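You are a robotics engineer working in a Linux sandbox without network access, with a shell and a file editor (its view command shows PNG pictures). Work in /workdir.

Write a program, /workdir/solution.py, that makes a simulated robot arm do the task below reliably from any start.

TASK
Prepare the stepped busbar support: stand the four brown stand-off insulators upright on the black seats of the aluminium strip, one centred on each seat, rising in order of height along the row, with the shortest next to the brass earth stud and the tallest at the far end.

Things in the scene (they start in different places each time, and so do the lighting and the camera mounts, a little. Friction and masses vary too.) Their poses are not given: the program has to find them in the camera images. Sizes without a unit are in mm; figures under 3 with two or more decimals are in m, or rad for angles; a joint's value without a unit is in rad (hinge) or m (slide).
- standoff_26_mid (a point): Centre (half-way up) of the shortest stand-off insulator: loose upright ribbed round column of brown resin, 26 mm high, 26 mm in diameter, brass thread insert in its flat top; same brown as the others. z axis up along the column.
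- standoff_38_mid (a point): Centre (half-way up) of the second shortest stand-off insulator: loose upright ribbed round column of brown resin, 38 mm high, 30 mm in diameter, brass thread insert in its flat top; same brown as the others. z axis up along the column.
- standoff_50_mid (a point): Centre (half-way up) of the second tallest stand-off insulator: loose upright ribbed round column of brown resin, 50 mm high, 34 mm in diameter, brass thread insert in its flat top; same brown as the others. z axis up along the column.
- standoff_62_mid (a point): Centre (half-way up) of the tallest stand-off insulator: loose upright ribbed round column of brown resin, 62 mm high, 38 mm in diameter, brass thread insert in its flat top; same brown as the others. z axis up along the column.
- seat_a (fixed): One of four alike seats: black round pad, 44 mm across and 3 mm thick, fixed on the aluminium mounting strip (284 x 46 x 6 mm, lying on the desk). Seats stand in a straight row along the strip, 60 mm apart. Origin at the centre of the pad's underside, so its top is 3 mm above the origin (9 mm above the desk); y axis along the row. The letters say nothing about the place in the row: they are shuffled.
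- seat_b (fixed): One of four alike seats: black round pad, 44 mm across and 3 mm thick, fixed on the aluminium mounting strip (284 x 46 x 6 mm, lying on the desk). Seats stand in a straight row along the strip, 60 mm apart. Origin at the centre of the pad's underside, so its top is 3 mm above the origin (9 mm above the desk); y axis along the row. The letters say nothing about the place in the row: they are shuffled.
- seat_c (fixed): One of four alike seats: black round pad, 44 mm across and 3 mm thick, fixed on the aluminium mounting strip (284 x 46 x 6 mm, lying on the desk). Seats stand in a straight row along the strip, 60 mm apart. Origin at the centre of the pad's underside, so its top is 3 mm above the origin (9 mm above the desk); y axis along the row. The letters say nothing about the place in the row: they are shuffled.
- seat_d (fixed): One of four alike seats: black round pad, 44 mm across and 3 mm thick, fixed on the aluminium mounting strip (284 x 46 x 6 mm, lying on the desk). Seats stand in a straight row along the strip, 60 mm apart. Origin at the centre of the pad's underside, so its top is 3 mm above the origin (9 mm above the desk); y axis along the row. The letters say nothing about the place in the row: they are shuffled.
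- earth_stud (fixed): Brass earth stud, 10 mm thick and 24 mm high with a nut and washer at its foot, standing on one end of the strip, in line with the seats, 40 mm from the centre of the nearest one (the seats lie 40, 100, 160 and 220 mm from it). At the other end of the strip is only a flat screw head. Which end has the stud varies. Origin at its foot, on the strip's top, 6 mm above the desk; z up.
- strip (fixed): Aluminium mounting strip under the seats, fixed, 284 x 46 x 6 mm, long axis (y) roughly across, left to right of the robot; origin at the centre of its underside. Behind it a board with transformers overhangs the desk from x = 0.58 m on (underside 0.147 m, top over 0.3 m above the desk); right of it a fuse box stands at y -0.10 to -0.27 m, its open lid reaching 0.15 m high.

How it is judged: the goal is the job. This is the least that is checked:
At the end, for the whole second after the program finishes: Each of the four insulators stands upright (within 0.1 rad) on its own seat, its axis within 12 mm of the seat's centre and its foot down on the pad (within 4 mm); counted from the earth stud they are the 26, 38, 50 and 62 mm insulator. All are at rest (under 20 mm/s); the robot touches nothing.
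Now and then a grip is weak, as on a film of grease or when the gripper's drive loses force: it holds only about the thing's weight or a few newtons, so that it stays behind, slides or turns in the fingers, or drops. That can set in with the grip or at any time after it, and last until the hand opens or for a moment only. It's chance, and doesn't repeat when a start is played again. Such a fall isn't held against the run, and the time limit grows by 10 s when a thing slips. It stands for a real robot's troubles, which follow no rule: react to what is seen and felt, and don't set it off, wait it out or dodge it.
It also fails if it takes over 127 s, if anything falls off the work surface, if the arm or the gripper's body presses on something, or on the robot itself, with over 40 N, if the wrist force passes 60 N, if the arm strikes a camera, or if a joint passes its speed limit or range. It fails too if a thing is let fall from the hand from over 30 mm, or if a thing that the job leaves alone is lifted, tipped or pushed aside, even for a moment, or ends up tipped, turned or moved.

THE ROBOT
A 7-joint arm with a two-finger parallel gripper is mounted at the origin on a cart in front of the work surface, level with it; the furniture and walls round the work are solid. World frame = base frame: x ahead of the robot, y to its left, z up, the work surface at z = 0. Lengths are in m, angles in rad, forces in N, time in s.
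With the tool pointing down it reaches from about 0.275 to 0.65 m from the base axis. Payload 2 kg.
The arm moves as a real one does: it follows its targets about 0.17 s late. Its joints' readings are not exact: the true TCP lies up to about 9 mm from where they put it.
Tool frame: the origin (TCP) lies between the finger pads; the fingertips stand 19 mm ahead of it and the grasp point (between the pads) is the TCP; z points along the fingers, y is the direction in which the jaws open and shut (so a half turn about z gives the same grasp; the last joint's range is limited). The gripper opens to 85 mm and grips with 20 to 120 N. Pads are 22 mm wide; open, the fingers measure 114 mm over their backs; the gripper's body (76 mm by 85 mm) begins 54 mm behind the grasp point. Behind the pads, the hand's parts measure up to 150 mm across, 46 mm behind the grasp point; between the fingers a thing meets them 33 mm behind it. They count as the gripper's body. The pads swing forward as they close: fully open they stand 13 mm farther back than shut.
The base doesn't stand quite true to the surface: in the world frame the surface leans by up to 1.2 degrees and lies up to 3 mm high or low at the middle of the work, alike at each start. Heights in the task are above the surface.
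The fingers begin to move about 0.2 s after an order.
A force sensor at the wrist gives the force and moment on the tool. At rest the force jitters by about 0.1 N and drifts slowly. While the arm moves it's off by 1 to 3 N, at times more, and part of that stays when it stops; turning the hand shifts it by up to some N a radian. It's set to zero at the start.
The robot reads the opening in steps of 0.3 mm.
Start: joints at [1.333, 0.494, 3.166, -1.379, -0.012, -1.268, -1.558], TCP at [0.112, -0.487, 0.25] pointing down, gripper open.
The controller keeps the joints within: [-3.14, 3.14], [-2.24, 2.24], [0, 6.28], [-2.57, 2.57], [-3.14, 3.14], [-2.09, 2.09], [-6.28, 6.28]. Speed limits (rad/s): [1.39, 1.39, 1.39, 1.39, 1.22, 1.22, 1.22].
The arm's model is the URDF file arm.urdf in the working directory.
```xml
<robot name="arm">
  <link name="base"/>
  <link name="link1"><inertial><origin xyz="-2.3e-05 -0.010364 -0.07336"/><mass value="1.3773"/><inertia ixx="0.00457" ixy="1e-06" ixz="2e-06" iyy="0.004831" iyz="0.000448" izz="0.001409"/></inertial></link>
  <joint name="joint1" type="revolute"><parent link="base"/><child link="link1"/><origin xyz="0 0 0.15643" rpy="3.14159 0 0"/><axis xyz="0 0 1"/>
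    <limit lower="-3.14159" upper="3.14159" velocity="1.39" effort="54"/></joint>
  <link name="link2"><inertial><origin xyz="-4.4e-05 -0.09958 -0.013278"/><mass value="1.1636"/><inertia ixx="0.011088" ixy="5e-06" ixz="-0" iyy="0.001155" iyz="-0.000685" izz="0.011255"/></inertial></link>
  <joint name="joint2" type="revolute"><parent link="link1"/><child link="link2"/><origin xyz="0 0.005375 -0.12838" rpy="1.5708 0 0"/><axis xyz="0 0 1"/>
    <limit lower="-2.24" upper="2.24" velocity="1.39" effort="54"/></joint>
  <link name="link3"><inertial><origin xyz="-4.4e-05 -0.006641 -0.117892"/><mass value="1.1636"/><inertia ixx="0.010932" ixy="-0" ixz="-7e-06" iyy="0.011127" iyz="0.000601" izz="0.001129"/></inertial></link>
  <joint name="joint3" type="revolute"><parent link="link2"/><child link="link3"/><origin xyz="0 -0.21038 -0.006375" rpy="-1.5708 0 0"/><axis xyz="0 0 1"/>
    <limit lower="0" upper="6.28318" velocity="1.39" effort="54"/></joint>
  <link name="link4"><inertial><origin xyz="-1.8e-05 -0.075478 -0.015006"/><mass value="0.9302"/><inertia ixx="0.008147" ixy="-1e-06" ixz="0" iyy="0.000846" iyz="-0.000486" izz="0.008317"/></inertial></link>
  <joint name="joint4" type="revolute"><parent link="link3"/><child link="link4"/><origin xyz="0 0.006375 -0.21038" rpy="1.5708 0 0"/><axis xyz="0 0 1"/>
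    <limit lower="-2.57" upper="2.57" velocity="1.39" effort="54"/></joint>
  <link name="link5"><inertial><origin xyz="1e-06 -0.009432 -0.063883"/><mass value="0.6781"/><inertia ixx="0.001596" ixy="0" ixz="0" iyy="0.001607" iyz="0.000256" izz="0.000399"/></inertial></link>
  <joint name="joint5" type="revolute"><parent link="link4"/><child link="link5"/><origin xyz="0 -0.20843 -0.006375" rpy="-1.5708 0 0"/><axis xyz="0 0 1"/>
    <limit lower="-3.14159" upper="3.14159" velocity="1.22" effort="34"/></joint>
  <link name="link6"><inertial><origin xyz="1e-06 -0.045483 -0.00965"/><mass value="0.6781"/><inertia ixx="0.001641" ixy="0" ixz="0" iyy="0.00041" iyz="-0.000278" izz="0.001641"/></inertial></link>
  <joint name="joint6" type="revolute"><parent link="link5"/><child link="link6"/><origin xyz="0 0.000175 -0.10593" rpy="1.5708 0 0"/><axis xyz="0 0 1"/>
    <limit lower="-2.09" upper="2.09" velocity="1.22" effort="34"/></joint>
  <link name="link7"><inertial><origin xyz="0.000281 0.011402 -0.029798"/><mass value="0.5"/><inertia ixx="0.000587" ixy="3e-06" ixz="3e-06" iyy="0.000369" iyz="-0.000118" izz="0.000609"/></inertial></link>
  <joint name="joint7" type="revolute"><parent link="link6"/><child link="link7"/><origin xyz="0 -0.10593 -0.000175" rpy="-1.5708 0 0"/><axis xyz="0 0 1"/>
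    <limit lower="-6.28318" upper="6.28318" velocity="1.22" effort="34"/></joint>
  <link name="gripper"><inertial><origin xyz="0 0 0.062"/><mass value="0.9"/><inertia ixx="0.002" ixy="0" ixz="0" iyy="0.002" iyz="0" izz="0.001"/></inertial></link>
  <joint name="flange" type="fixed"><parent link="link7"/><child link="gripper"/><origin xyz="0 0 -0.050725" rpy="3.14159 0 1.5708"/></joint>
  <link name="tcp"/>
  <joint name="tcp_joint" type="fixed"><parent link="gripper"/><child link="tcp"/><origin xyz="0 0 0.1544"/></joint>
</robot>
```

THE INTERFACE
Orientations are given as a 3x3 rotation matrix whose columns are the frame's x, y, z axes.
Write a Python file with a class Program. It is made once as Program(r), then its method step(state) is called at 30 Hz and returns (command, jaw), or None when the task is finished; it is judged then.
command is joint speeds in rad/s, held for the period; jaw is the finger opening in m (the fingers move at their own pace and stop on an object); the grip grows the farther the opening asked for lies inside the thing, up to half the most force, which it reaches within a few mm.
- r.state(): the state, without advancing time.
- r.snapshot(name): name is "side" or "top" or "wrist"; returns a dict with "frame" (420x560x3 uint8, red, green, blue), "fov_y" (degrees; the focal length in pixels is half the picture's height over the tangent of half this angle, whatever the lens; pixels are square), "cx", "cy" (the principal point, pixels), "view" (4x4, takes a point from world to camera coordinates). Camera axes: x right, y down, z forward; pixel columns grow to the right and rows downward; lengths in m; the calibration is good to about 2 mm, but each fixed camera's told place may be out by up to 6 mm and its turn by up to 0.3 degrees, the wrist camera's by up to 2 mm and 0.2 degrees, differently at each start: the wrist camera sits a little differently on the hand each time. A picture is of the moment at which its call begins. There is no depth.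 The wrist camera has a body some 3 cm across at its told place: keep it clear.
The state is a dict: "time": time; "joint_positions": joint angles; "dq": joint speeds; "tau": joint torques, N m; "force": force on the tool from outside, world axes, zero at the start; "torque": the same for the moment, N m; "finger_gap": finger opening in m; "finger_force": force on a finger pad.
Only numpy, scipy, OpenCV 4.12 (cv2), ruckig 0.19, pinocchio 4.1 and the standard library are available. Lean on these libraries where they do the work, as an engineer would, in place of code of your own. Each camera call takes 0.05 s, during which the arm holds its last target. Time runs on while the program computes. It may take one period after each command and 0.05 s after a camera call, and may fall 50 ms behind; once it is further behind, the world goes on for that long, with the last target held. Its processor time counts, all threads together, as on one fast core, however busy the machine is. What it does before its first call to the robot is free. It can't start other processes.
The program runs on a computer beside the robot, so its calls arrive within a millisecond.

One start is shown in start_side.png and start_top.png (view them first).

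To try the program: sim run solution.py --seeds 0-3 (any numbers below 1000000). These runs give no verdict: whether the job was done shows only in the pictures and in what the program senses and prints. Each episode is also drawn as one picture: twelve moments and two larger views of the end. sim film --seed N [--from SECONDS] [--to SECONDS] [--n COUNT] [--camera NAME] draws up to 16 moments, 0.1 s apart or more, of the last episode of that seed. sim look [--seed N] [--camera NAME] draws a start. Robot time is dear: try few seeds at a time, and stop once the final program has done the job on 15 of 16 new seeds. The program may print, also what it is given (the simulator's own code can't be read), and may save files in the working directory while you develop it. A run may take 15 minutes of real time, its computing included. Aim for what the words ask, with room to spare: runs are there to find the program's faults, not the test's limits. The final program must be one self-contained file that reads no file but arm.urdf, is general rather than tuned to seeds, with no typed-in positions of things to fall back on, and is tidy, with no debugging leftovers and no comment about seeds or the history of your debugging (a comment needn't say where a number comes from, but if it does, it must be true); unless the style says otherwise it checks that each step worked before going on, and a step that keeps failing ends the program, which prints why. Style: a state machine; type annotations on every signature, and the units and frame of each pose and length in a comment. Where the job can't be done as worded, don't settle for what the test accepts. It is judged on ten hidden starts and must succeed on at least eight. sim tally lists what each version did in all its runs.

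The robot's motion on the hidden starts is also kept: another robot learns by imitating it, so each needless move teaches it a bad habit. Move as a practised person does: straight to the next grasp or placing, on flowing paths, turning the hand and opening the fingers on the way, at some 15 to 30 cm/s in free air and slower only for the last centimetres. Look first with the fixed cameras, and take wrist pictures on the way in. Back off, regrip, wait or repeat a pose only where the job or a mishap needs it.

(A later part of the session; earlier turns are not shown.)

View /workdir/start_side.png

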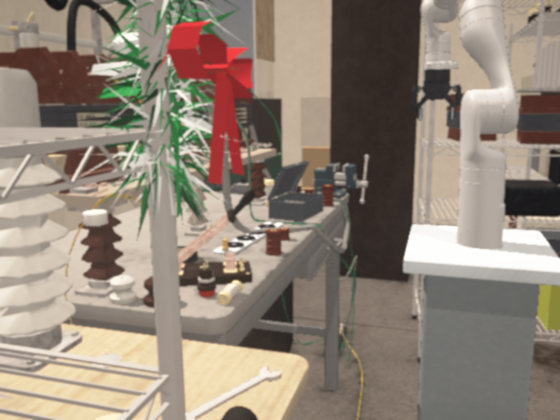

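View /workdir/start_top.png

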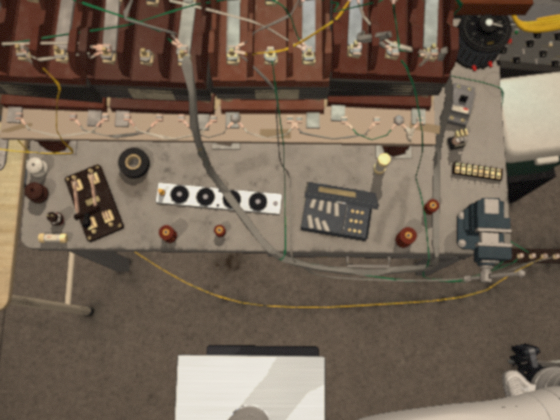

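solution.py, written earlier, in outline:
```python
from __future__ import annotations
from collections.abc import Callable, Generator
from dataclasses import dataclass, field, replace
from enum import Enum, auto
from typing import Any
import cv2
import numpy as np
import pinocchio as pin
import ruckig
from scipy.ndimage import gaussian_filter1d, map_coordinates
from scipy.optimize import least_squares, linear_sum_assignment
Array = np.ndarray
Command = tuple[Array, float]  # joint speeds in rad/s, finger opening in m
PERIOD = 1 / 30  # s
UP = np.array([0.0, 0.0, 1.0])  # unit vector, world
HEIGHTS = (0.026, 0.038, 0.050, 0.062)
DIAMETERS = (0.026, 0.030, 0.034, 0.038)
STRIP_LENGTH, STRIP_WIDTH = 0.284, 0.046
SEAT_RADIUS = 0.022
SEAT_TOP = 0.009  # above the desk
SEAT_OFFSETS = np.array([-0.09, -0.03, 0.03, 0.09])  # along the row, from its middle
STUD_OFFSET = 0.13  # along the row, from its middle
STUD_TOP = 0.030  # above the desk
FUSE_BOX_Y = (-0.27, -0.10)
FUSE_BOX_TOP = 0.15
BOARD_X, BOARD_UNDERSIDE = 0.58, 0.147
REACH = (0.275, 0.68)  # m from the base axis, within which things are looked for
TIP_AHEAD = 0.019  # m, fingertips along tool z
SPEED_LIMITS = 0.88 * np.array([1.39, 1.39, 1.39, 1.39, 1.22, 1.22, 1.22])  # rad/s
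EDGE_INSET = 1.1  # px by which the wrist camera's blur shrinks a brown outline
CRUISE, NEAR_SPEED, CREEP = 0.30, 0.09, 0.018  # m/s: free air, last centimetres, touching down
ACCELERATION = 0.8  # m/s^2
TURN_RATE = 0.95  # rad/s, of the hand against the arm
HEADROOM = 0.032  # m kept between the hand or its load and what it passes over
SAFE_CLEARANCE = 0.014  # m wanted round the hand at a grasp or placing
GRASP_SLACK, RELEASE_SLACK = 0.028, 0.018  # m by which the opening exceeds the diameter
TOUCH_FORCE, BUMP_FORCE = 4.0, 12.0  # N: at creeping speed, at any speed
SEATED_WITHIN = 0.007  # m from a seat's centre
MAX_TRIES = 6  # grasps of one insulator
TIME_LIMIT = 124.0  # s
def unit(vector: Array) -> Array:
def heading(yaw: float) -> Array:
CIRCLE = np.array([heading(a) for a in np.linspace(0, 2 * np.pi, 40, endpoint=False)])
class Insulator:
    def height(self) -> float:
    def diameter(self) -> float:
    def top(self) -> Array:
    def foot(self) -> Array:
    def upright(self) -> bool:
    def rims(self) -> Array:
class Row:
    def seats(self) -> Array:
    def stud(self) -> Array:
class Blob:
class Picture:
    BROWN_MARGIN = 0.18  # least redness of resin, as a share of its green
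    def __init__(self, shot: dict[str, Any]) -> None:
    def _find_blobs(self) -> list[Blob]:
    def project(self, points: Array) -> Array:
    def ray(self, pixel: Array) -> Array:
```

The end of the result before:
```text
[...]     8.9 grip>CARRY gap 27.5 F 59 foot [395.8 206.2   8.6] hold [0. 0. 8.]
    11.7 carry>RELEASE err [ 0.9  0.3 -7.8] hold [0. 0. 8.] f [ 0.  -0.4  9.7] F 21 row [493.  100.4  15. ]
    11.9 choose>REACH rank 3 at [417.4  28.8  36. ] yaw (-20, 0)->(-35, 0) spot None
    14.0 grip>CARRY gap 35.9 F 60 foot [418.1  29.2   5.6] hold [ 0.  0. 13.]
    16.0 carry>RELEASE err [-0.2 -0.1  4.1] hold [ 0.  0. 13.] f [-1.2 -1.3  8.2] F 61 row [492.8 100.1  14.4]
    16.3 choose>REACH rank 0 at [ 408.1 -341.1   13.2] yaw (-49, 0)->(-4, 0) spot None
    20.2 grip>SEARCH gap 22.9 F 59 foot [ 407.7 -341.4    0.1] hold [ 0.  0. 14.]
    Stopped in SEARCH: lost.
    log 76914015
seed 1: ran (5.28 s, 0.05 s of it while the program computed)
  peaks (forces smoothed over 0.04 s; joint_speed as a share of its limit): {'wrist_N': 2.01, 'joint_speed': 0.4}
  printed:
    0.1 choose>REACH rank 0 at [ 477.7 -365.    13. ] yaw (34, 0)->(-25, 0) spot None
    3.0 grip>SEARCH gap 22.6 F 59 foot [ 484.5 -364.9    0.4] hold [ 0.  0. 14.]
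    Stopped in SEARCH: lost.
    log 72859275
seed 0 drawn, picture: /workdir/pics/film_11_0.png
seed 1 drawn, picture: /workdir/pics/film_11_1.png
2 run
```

View /workdir/pics/film_11_0.png

```bash
cd /workdir; cat > tr.py <<'E'
import pickle,sys
from solution import *
np.set_printoptions(precision=1,suppress=True,linewidth=200)
A=Arm();log,pics=pickle.load(open(f'd/r{sys.argv[1]}.pkl','rb'))
for n,st,q,j in log[::int(sys.argv[4]) if len(sys.argv)>4 else 1]:
    if float(sys.argv[2])<st['time']<float(sys.argv[3]):print(n,'%.2f'%st['time'],A.pose(q).translation*1e3,A.pose(st['joint_positions']).translation*1e3,st['force'],'%.1f %.1f'%(st['finger_gap']*1e3,st['finger_force']))
E
cat > pv.py <<'E'
import pickle,sys
from solution import *
log,pics=pickle.load(open(f'd/r{sys.argv[1]}.pkl','rb'));o=[]
for k,p in enumerate(pics):
    n,st,c=p[:3]
    if float(sys.argv[2])<=st['time']<float(sys.argv[3]):
        f=c['frame'][...,::-1].copy();cv2.putText(f,f"{k} {st['time']:.1f} {p[3]}",(5,410),0,.6,(0,255,255),2);o.append(f)
o=o[:16];w=3 if len(o)<10 else 4
while len(o)%w:o.append(0*o[0])
cv2.imwrite('m.png',np.vstack([np.hstack(o[k:k+w]) for k in range(0,len(o),w)]))
E
python3 tr.py 76914015 5.9 7;python3 tr.py 76914015 8.3 12 2; python3 pv.py 76914015 2 17
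```

View /workdir/m.png

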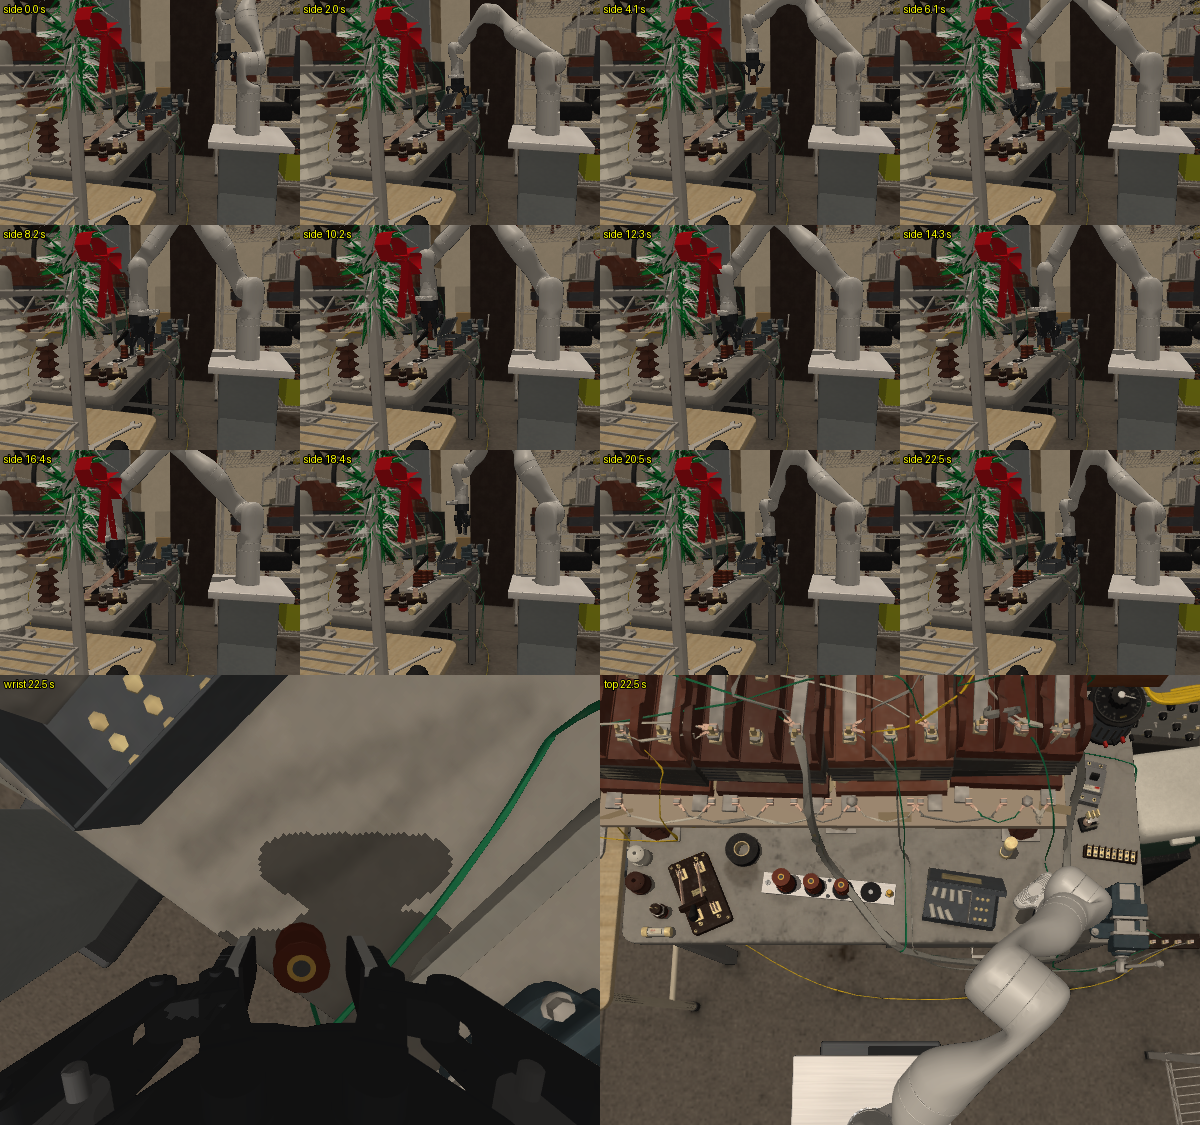

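```text
carry 5.93 [495.4 130.6  61.7] [494.9 130.8  80.1] [0.4 0.5 0.2] 31.7 59.4
carry 5.97 [495.4 130.6  58.7] [494.9 130.9  76.5] [ 0.4 -0.1  0.7] 31.7 59.4
carry 6.00 [495.4 130.6  56. ] [494.9 130.8  73.2] [0.2 0.7 0.1] 31.7 59.4
carry 6.03 [495.4 130.6  54. ] [495.  130.8  69.9] [-0.7 -0.1 -0.5] 31.7 59.4
carry 6.07 [495.4 130.6  52.8] [495.  130.8  66.8] [-1.   0.7 -0.2] 31.7 59.4
carry 6.10 [495.4 130.6  52.1] [495.  130.7  63.8] [-0.5  0.6 -0.4] 31.7 59.4
carry 6.13 [495.4 130.6  51.5] [495.  130.7  61. ] [-1.7 -0.3 -1.1] 31.7 59.4
carry 6.17 [495.4 130.6  50.9] [495.  130.6  58.5] [-1.7 -0.5 -0.5] 31.7 59.4
carry 6.20 [495.4 130.6  50.3] [494.9 130.6  56.4] [-1.2 -0.3 -0.8] 31.7 59.4
carry 6.23 [495.4 130.6  49.7] [494.8 130.6  54.8] [-1.8 -0.6 -1. ] 31.7 59.4
carry 6.27 [495.4 130.6  49.1] [494.8 130.6  53.4] [-1.8 -0.7 -1.1] 31.7 59.4
carry 6.30 [495.4 130.6  48.5] [494.9 130.5  52.3] [-1.7 -0.7 -0.9] 31.7 59.4
carry 6.33 [495.4 130.6  47.9] [494.9 130.6  51.4] [-1.5 -0.4 -0.3] 31.7 59.4
carry 6.37 [495.4 130.6  47.3] [495.  130.6  50.6] [-1.2 -0.4 -0.9] 31.7 59.4
carry 6.40 [495.4 130.6  46.7] [495.  130.6  49.9] [-1.1 -0.2 -1.1] 31.7 59.4
carry 6.43 [495.  130.6  49.2] [495.  130.6  49.2] [-2.8 -0.3  4.7] 31.7 60.2
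release 6.47 [495.  130.6  49.2] [495.1 130.6  49.1] [-3.6 -0.8  7.6] 31.7 59.9
release 6.50 [495.  130.6  49.2] [495.3 130.7  49.1] [-3.  -0.5  5.2] 31.7 59.8
release 6.53 [495.  130.6  49.2] [495.4 130.7  49.2] [-2.  -0.5  2.7] 31.7 59.6
release 6.57 [495.  130.6  49.2] [495.4 130.7  49.3] [-1.5 -0.4  1. ] 31.7 59.5
release 6.60 [495.  130.6  49.2] [495.4 130.7  49.3] [-1.  -0.2  0.4] 31.7 59.4
release 6.63 [495.  130.6  49.2] [495.4 130.7  49.3] [-0.9  0.1  0.2] 31.7 59.4
release 6.67 [495.  130.6  49.2] [495.3 130.6  49.3] [-0.7 -0.2 -0. ] 31.7 59.4
release 6.70 [495.  130.6  49.2] [495.2 130.6  49.3] [-0.7 -0.1  0.2] 35.4 0.0
choose 6.73 [495.  130.6  49.2] [495.1 130.6  49.2] [-1.  -0.2  0.3] 40.2 0.0
reach 6.77 [495.  130.6  50.1] [495.1 130.6  49.2] [-1.1 -0.2  0.1] 45.0 0.0
reach 6.80 [495.  130.6  51.1] [495.1 130.6  49.2] [-1.1  0.   0.2] 49.8 0.0
reach 6.83 [495.  130.6  53.3] [495.1 130.6  49.3] [-1.2  0.   0.1] 51.8 0.0
reach 6.87 [495.  130.6  56.4] [495.  130.6  49.4] [-1.   0.   0.1] 52.1 0.0
reach 6.90 [495.  130.6  60.3] [495.  130.6  49.8] [-1.4 -0.1  0.4] 52.1 0.0
reach 6.93 [495.  130.6  65.2] [494.9 130.5  50.5] [-1.   0.1 -0.1] 52.1 0.0
reach 6.97 [495.  130.6  71. ] [494.8 130.5  51.8] [-1.2 -0.2 -0.7] 52.1 0.0
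reach 8.32 [395.8 206.2  37.4] [396.  206.3  53.9] [-1.3 -0.6  0.2] 58.0 0.0
reach 8.38 [395.8 206.2  35.6] [395.9 206.3  47.8] [-1.6 -0.6  0.8] 58.0 0.0
grip 8.45 [395.8 206.2  35.6] [395.7 206.2  42.6] [-2.1 -0.3  0. ] 58.0 0.0
grip 8.52 [395.8 206.2  35.6] [395.6 206.1  38.9] [-1.5  0.5 -0.5] 58.0 0.0
grip 8.58 [395.8 206.2  35.6] [395.5 206.1  37. ] [-1.   0.1 -0.7] 58.0 0.0
grip 8.65 [395.8 206.2  35.6] [395.6 206.1  36.1] [-1.  -0.9 -0.7] 54.3 0.0
grip 8.72 [395.8 206.2  35.6] [395.6 206.1  35.7] [-1.  -0.2  0.2] 44.7 0.0
grip 8.78 [395.8 206.2  35.6] [395.7 206.2  35.6] [-0.7  0.  -0.1] 34.8 0.0
grip 8.85 [395.8 206.2  35.6] [395.9 206.3  35.9] [-0.4  0.5  0.2] 27.5 59.0
carry 8.92 [395.8 206.2  36.5] [395.9 206.3  35.9] [-1.3 -0.2  1.2] 27.5 59.0
carry 8.98 [395.8 206.2  39.6] [395.9 206.3  35.9] [-1.1 -0.1  0.3] 27.5 58.9
carry 9.05 [395.8 206.2  46.7] [395.9 206.3  36.4] [-1.4 -0.5 -0.9] 27.5 58.7
carry 9.12 [395.8 206.2  57.4] [395.6 206.1  38.3] [-1.5 -0.7 -1.1] 28.6 23.5
carry 9.18 [395.8 206.2  71.6] [395.3 206.   42.7] [-1.  -0.6 -1.6] 28.6 20.4
carry 9.25 [395.9 206.1  86.7] [395.2 205.9  50.4] [-0.9 -0.3 -1.5] 28.6 20.1
carry 9.32 [397.6 203.6  99.1] [395.2 205.9  61.2] [-0.9 -0.3 -2.1] 28.6 20.1
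carry 9.38 [401.7 197.8 109.5] [395.7 205.8  74.1] [-1.5 -0.5  0.5] 28.6 20.1
carry 9.45 [408.4 188.1 117.8] [396.9 204.7  87. ] [-1.1  0.9  1.3] 28.6 20.1
carry 9.52 [417.7 174.9 123.7] [399.7 201.3  98.7] [-2.7  1.7 -0.8] 28.6 20.1
carry 9.58 [427.7 160.6 126.8] [404.5 194.7 108.7] [-0.3  1.1  0.1] 28.6 20.1
carry 9.65 [437.8 146.1 127.9] [411.6 185.  116.6] [ 1.  -0.7  0.7] 28.6 20.1
carry 9.77 [447.8 131.8 127.9] [427.  163.3 124.7] [0.4 0.1 0.1] 28.6 20.1
carry 9.83 [457.6 117.7 126.9] [434.2 152.6 126.6] [-0.6  1.1  0.3] 28.6 20.1
carry 9.90 [467.2 104.  124.2] [441.6 141.8 127.3] [-2.5  2.  -1.5] 28.6 20.1
carry 9.97 [476.1  91.3 119.2] [450.2 129.6 127.1] [-3.6  2.2 -2.2] 28.6 20.1
carry 10.03 [483.3  80.9 111.3] [459.5 116.5 125.5] [ 1.   3.5 -2.3] 28.6 20.1
carry 10.10 [487.9  74.4 101.3] [468.7 103.6 122.1] [ 2.  -0.3 -0.2] 28.6 20.1
carry 10.17 [490.   71.4  89.6] [476.8  91.8 116.5] [-0.5  1.9 -0.4] 28.6 20.1
carry 10.28 [490.3  70.8  78.7] [486.2  77.5 101.9] [-0.2 -2.1 -1.5] 28.6 20.1
carry 10.35 [490.4  70.6  70.9] [488.4  73.5  94. ] [ 0.9 -2.4 -1.3] 28.6 20.1
carry 10.42 [490.4  70.6  64.9] [489.6  71.6  85.9] [0.6 0.2 0.5] 28.6 20.1
carry 10.48 [490.4  70.6  58.9] [490.   70.8  78. ] [ 1.7 -0.8 -0.3] 28.6 20.1
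carry 10.55 [490.4  70.6  52.9] [490.1  70.5  70.8] [ 1.4 -0.7  0.2] 28.6 20.1
carry 10.62 [490.4  70.6  48.5] [490.2  70.4  64.3] [ 1.3 -1.5 -0.6] 28.6 20.1
carry 10.68 [490.4  70.6  46.6] [490.2  70.5  58.2] [ 1.5 -0.6  1. ] 28.6 20.1
carry 10.75 [490.4  70.6  45.4] [490.1  70.5  53. ] [ 0.4 -1.4  0. ] 28.6 20.1
carry 10.82 [490.4  70.6  44.2] [490.   70.5  49.3] [ 0.2 -1.3 -0.8] 28.6 20.1
carry 10.88 [490.4  70.6  43. ] [490.   70.5  46.9] [ 0.6 -0.5 -0.2] 28.6 20.1
carry 10.95 [490.4  70.6  41.8] [490.1  70.5  45.3] [ 1.2 -0.6 -0.7] 28.6 20.1
carry 11.02 [490.4  70.6  40.6] [490.1  70.5  43.9] [ 0.8 -0.7  0.5] 28.6 20.2
carry 11.08 [490.4  70.6  39.4] [490.3  70.5  42.9] [-0.1 -0.7  1.7] 28.9 20.1
carry 11.15 [490.4  70.6  38.2] [490.4  70.6  41.9] [-0.5 -0.2  1.8] 28.9 20.1
carry 11.22 [490.4  70.6  37. ] [490.5  70.7  40.9] [-0.7  0.3  1.3] 28.9 20.1
carry 11.28 [490.4  70.6  35.8] [490.5  70.8  39.8] [-0.5 -0.3  2.2] 28.9 20.1
carry 11.35 [490.4  70.6  34.6] [490.5  70.8  38.6] [-0.5 -0.2  2.3] 28.9 20.1
carry 11.42 [490.4  70.6  33.4] [490.5  70.8  37.4] [-0.1 -0.8  1.7] 28.9 20.1
carry 11.48 [490.4  70.6  32.2] [490.6  70.8  36.3] [-0.   0.   1.7] 28.9 20.1
carry 11.55 [490.4  70.6  31.5] [490.6  70.8  35.1] [0.  0.1 2.4] 28.9 20.1
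carry 11.62 [490.8  70.9  34.3] [490.8  70.9  34.3] [-0.  -0.6  8.7] 29.1 21.2
release 11.68 [490.8  70.9  34.3] [491.6  70.9  34.4] [ 0.3 -0.7  6.9] 29.1 19.4
release 11.75 [490.8  70.9  34.3] [491.6  70.9  34.5] [ 0.9 -0.7  1.6] 29.1 16.8
release 11.82 [490.8  70.9  34.3] [491.4  70.9  34.6] [ 0.7 -0.6  0.5] 29.1 16.4
release 11.88 [490.8  70.9  34.3] [491.2  70.9  34.5] [ 0.5 -0.6 -0.2] 32.5 0.0
reach 11.95 [490.8  70.9  35.2] [491.   70.9  34.4] [ 1.1 -0.4 -0.2] 42.5 0.0
```

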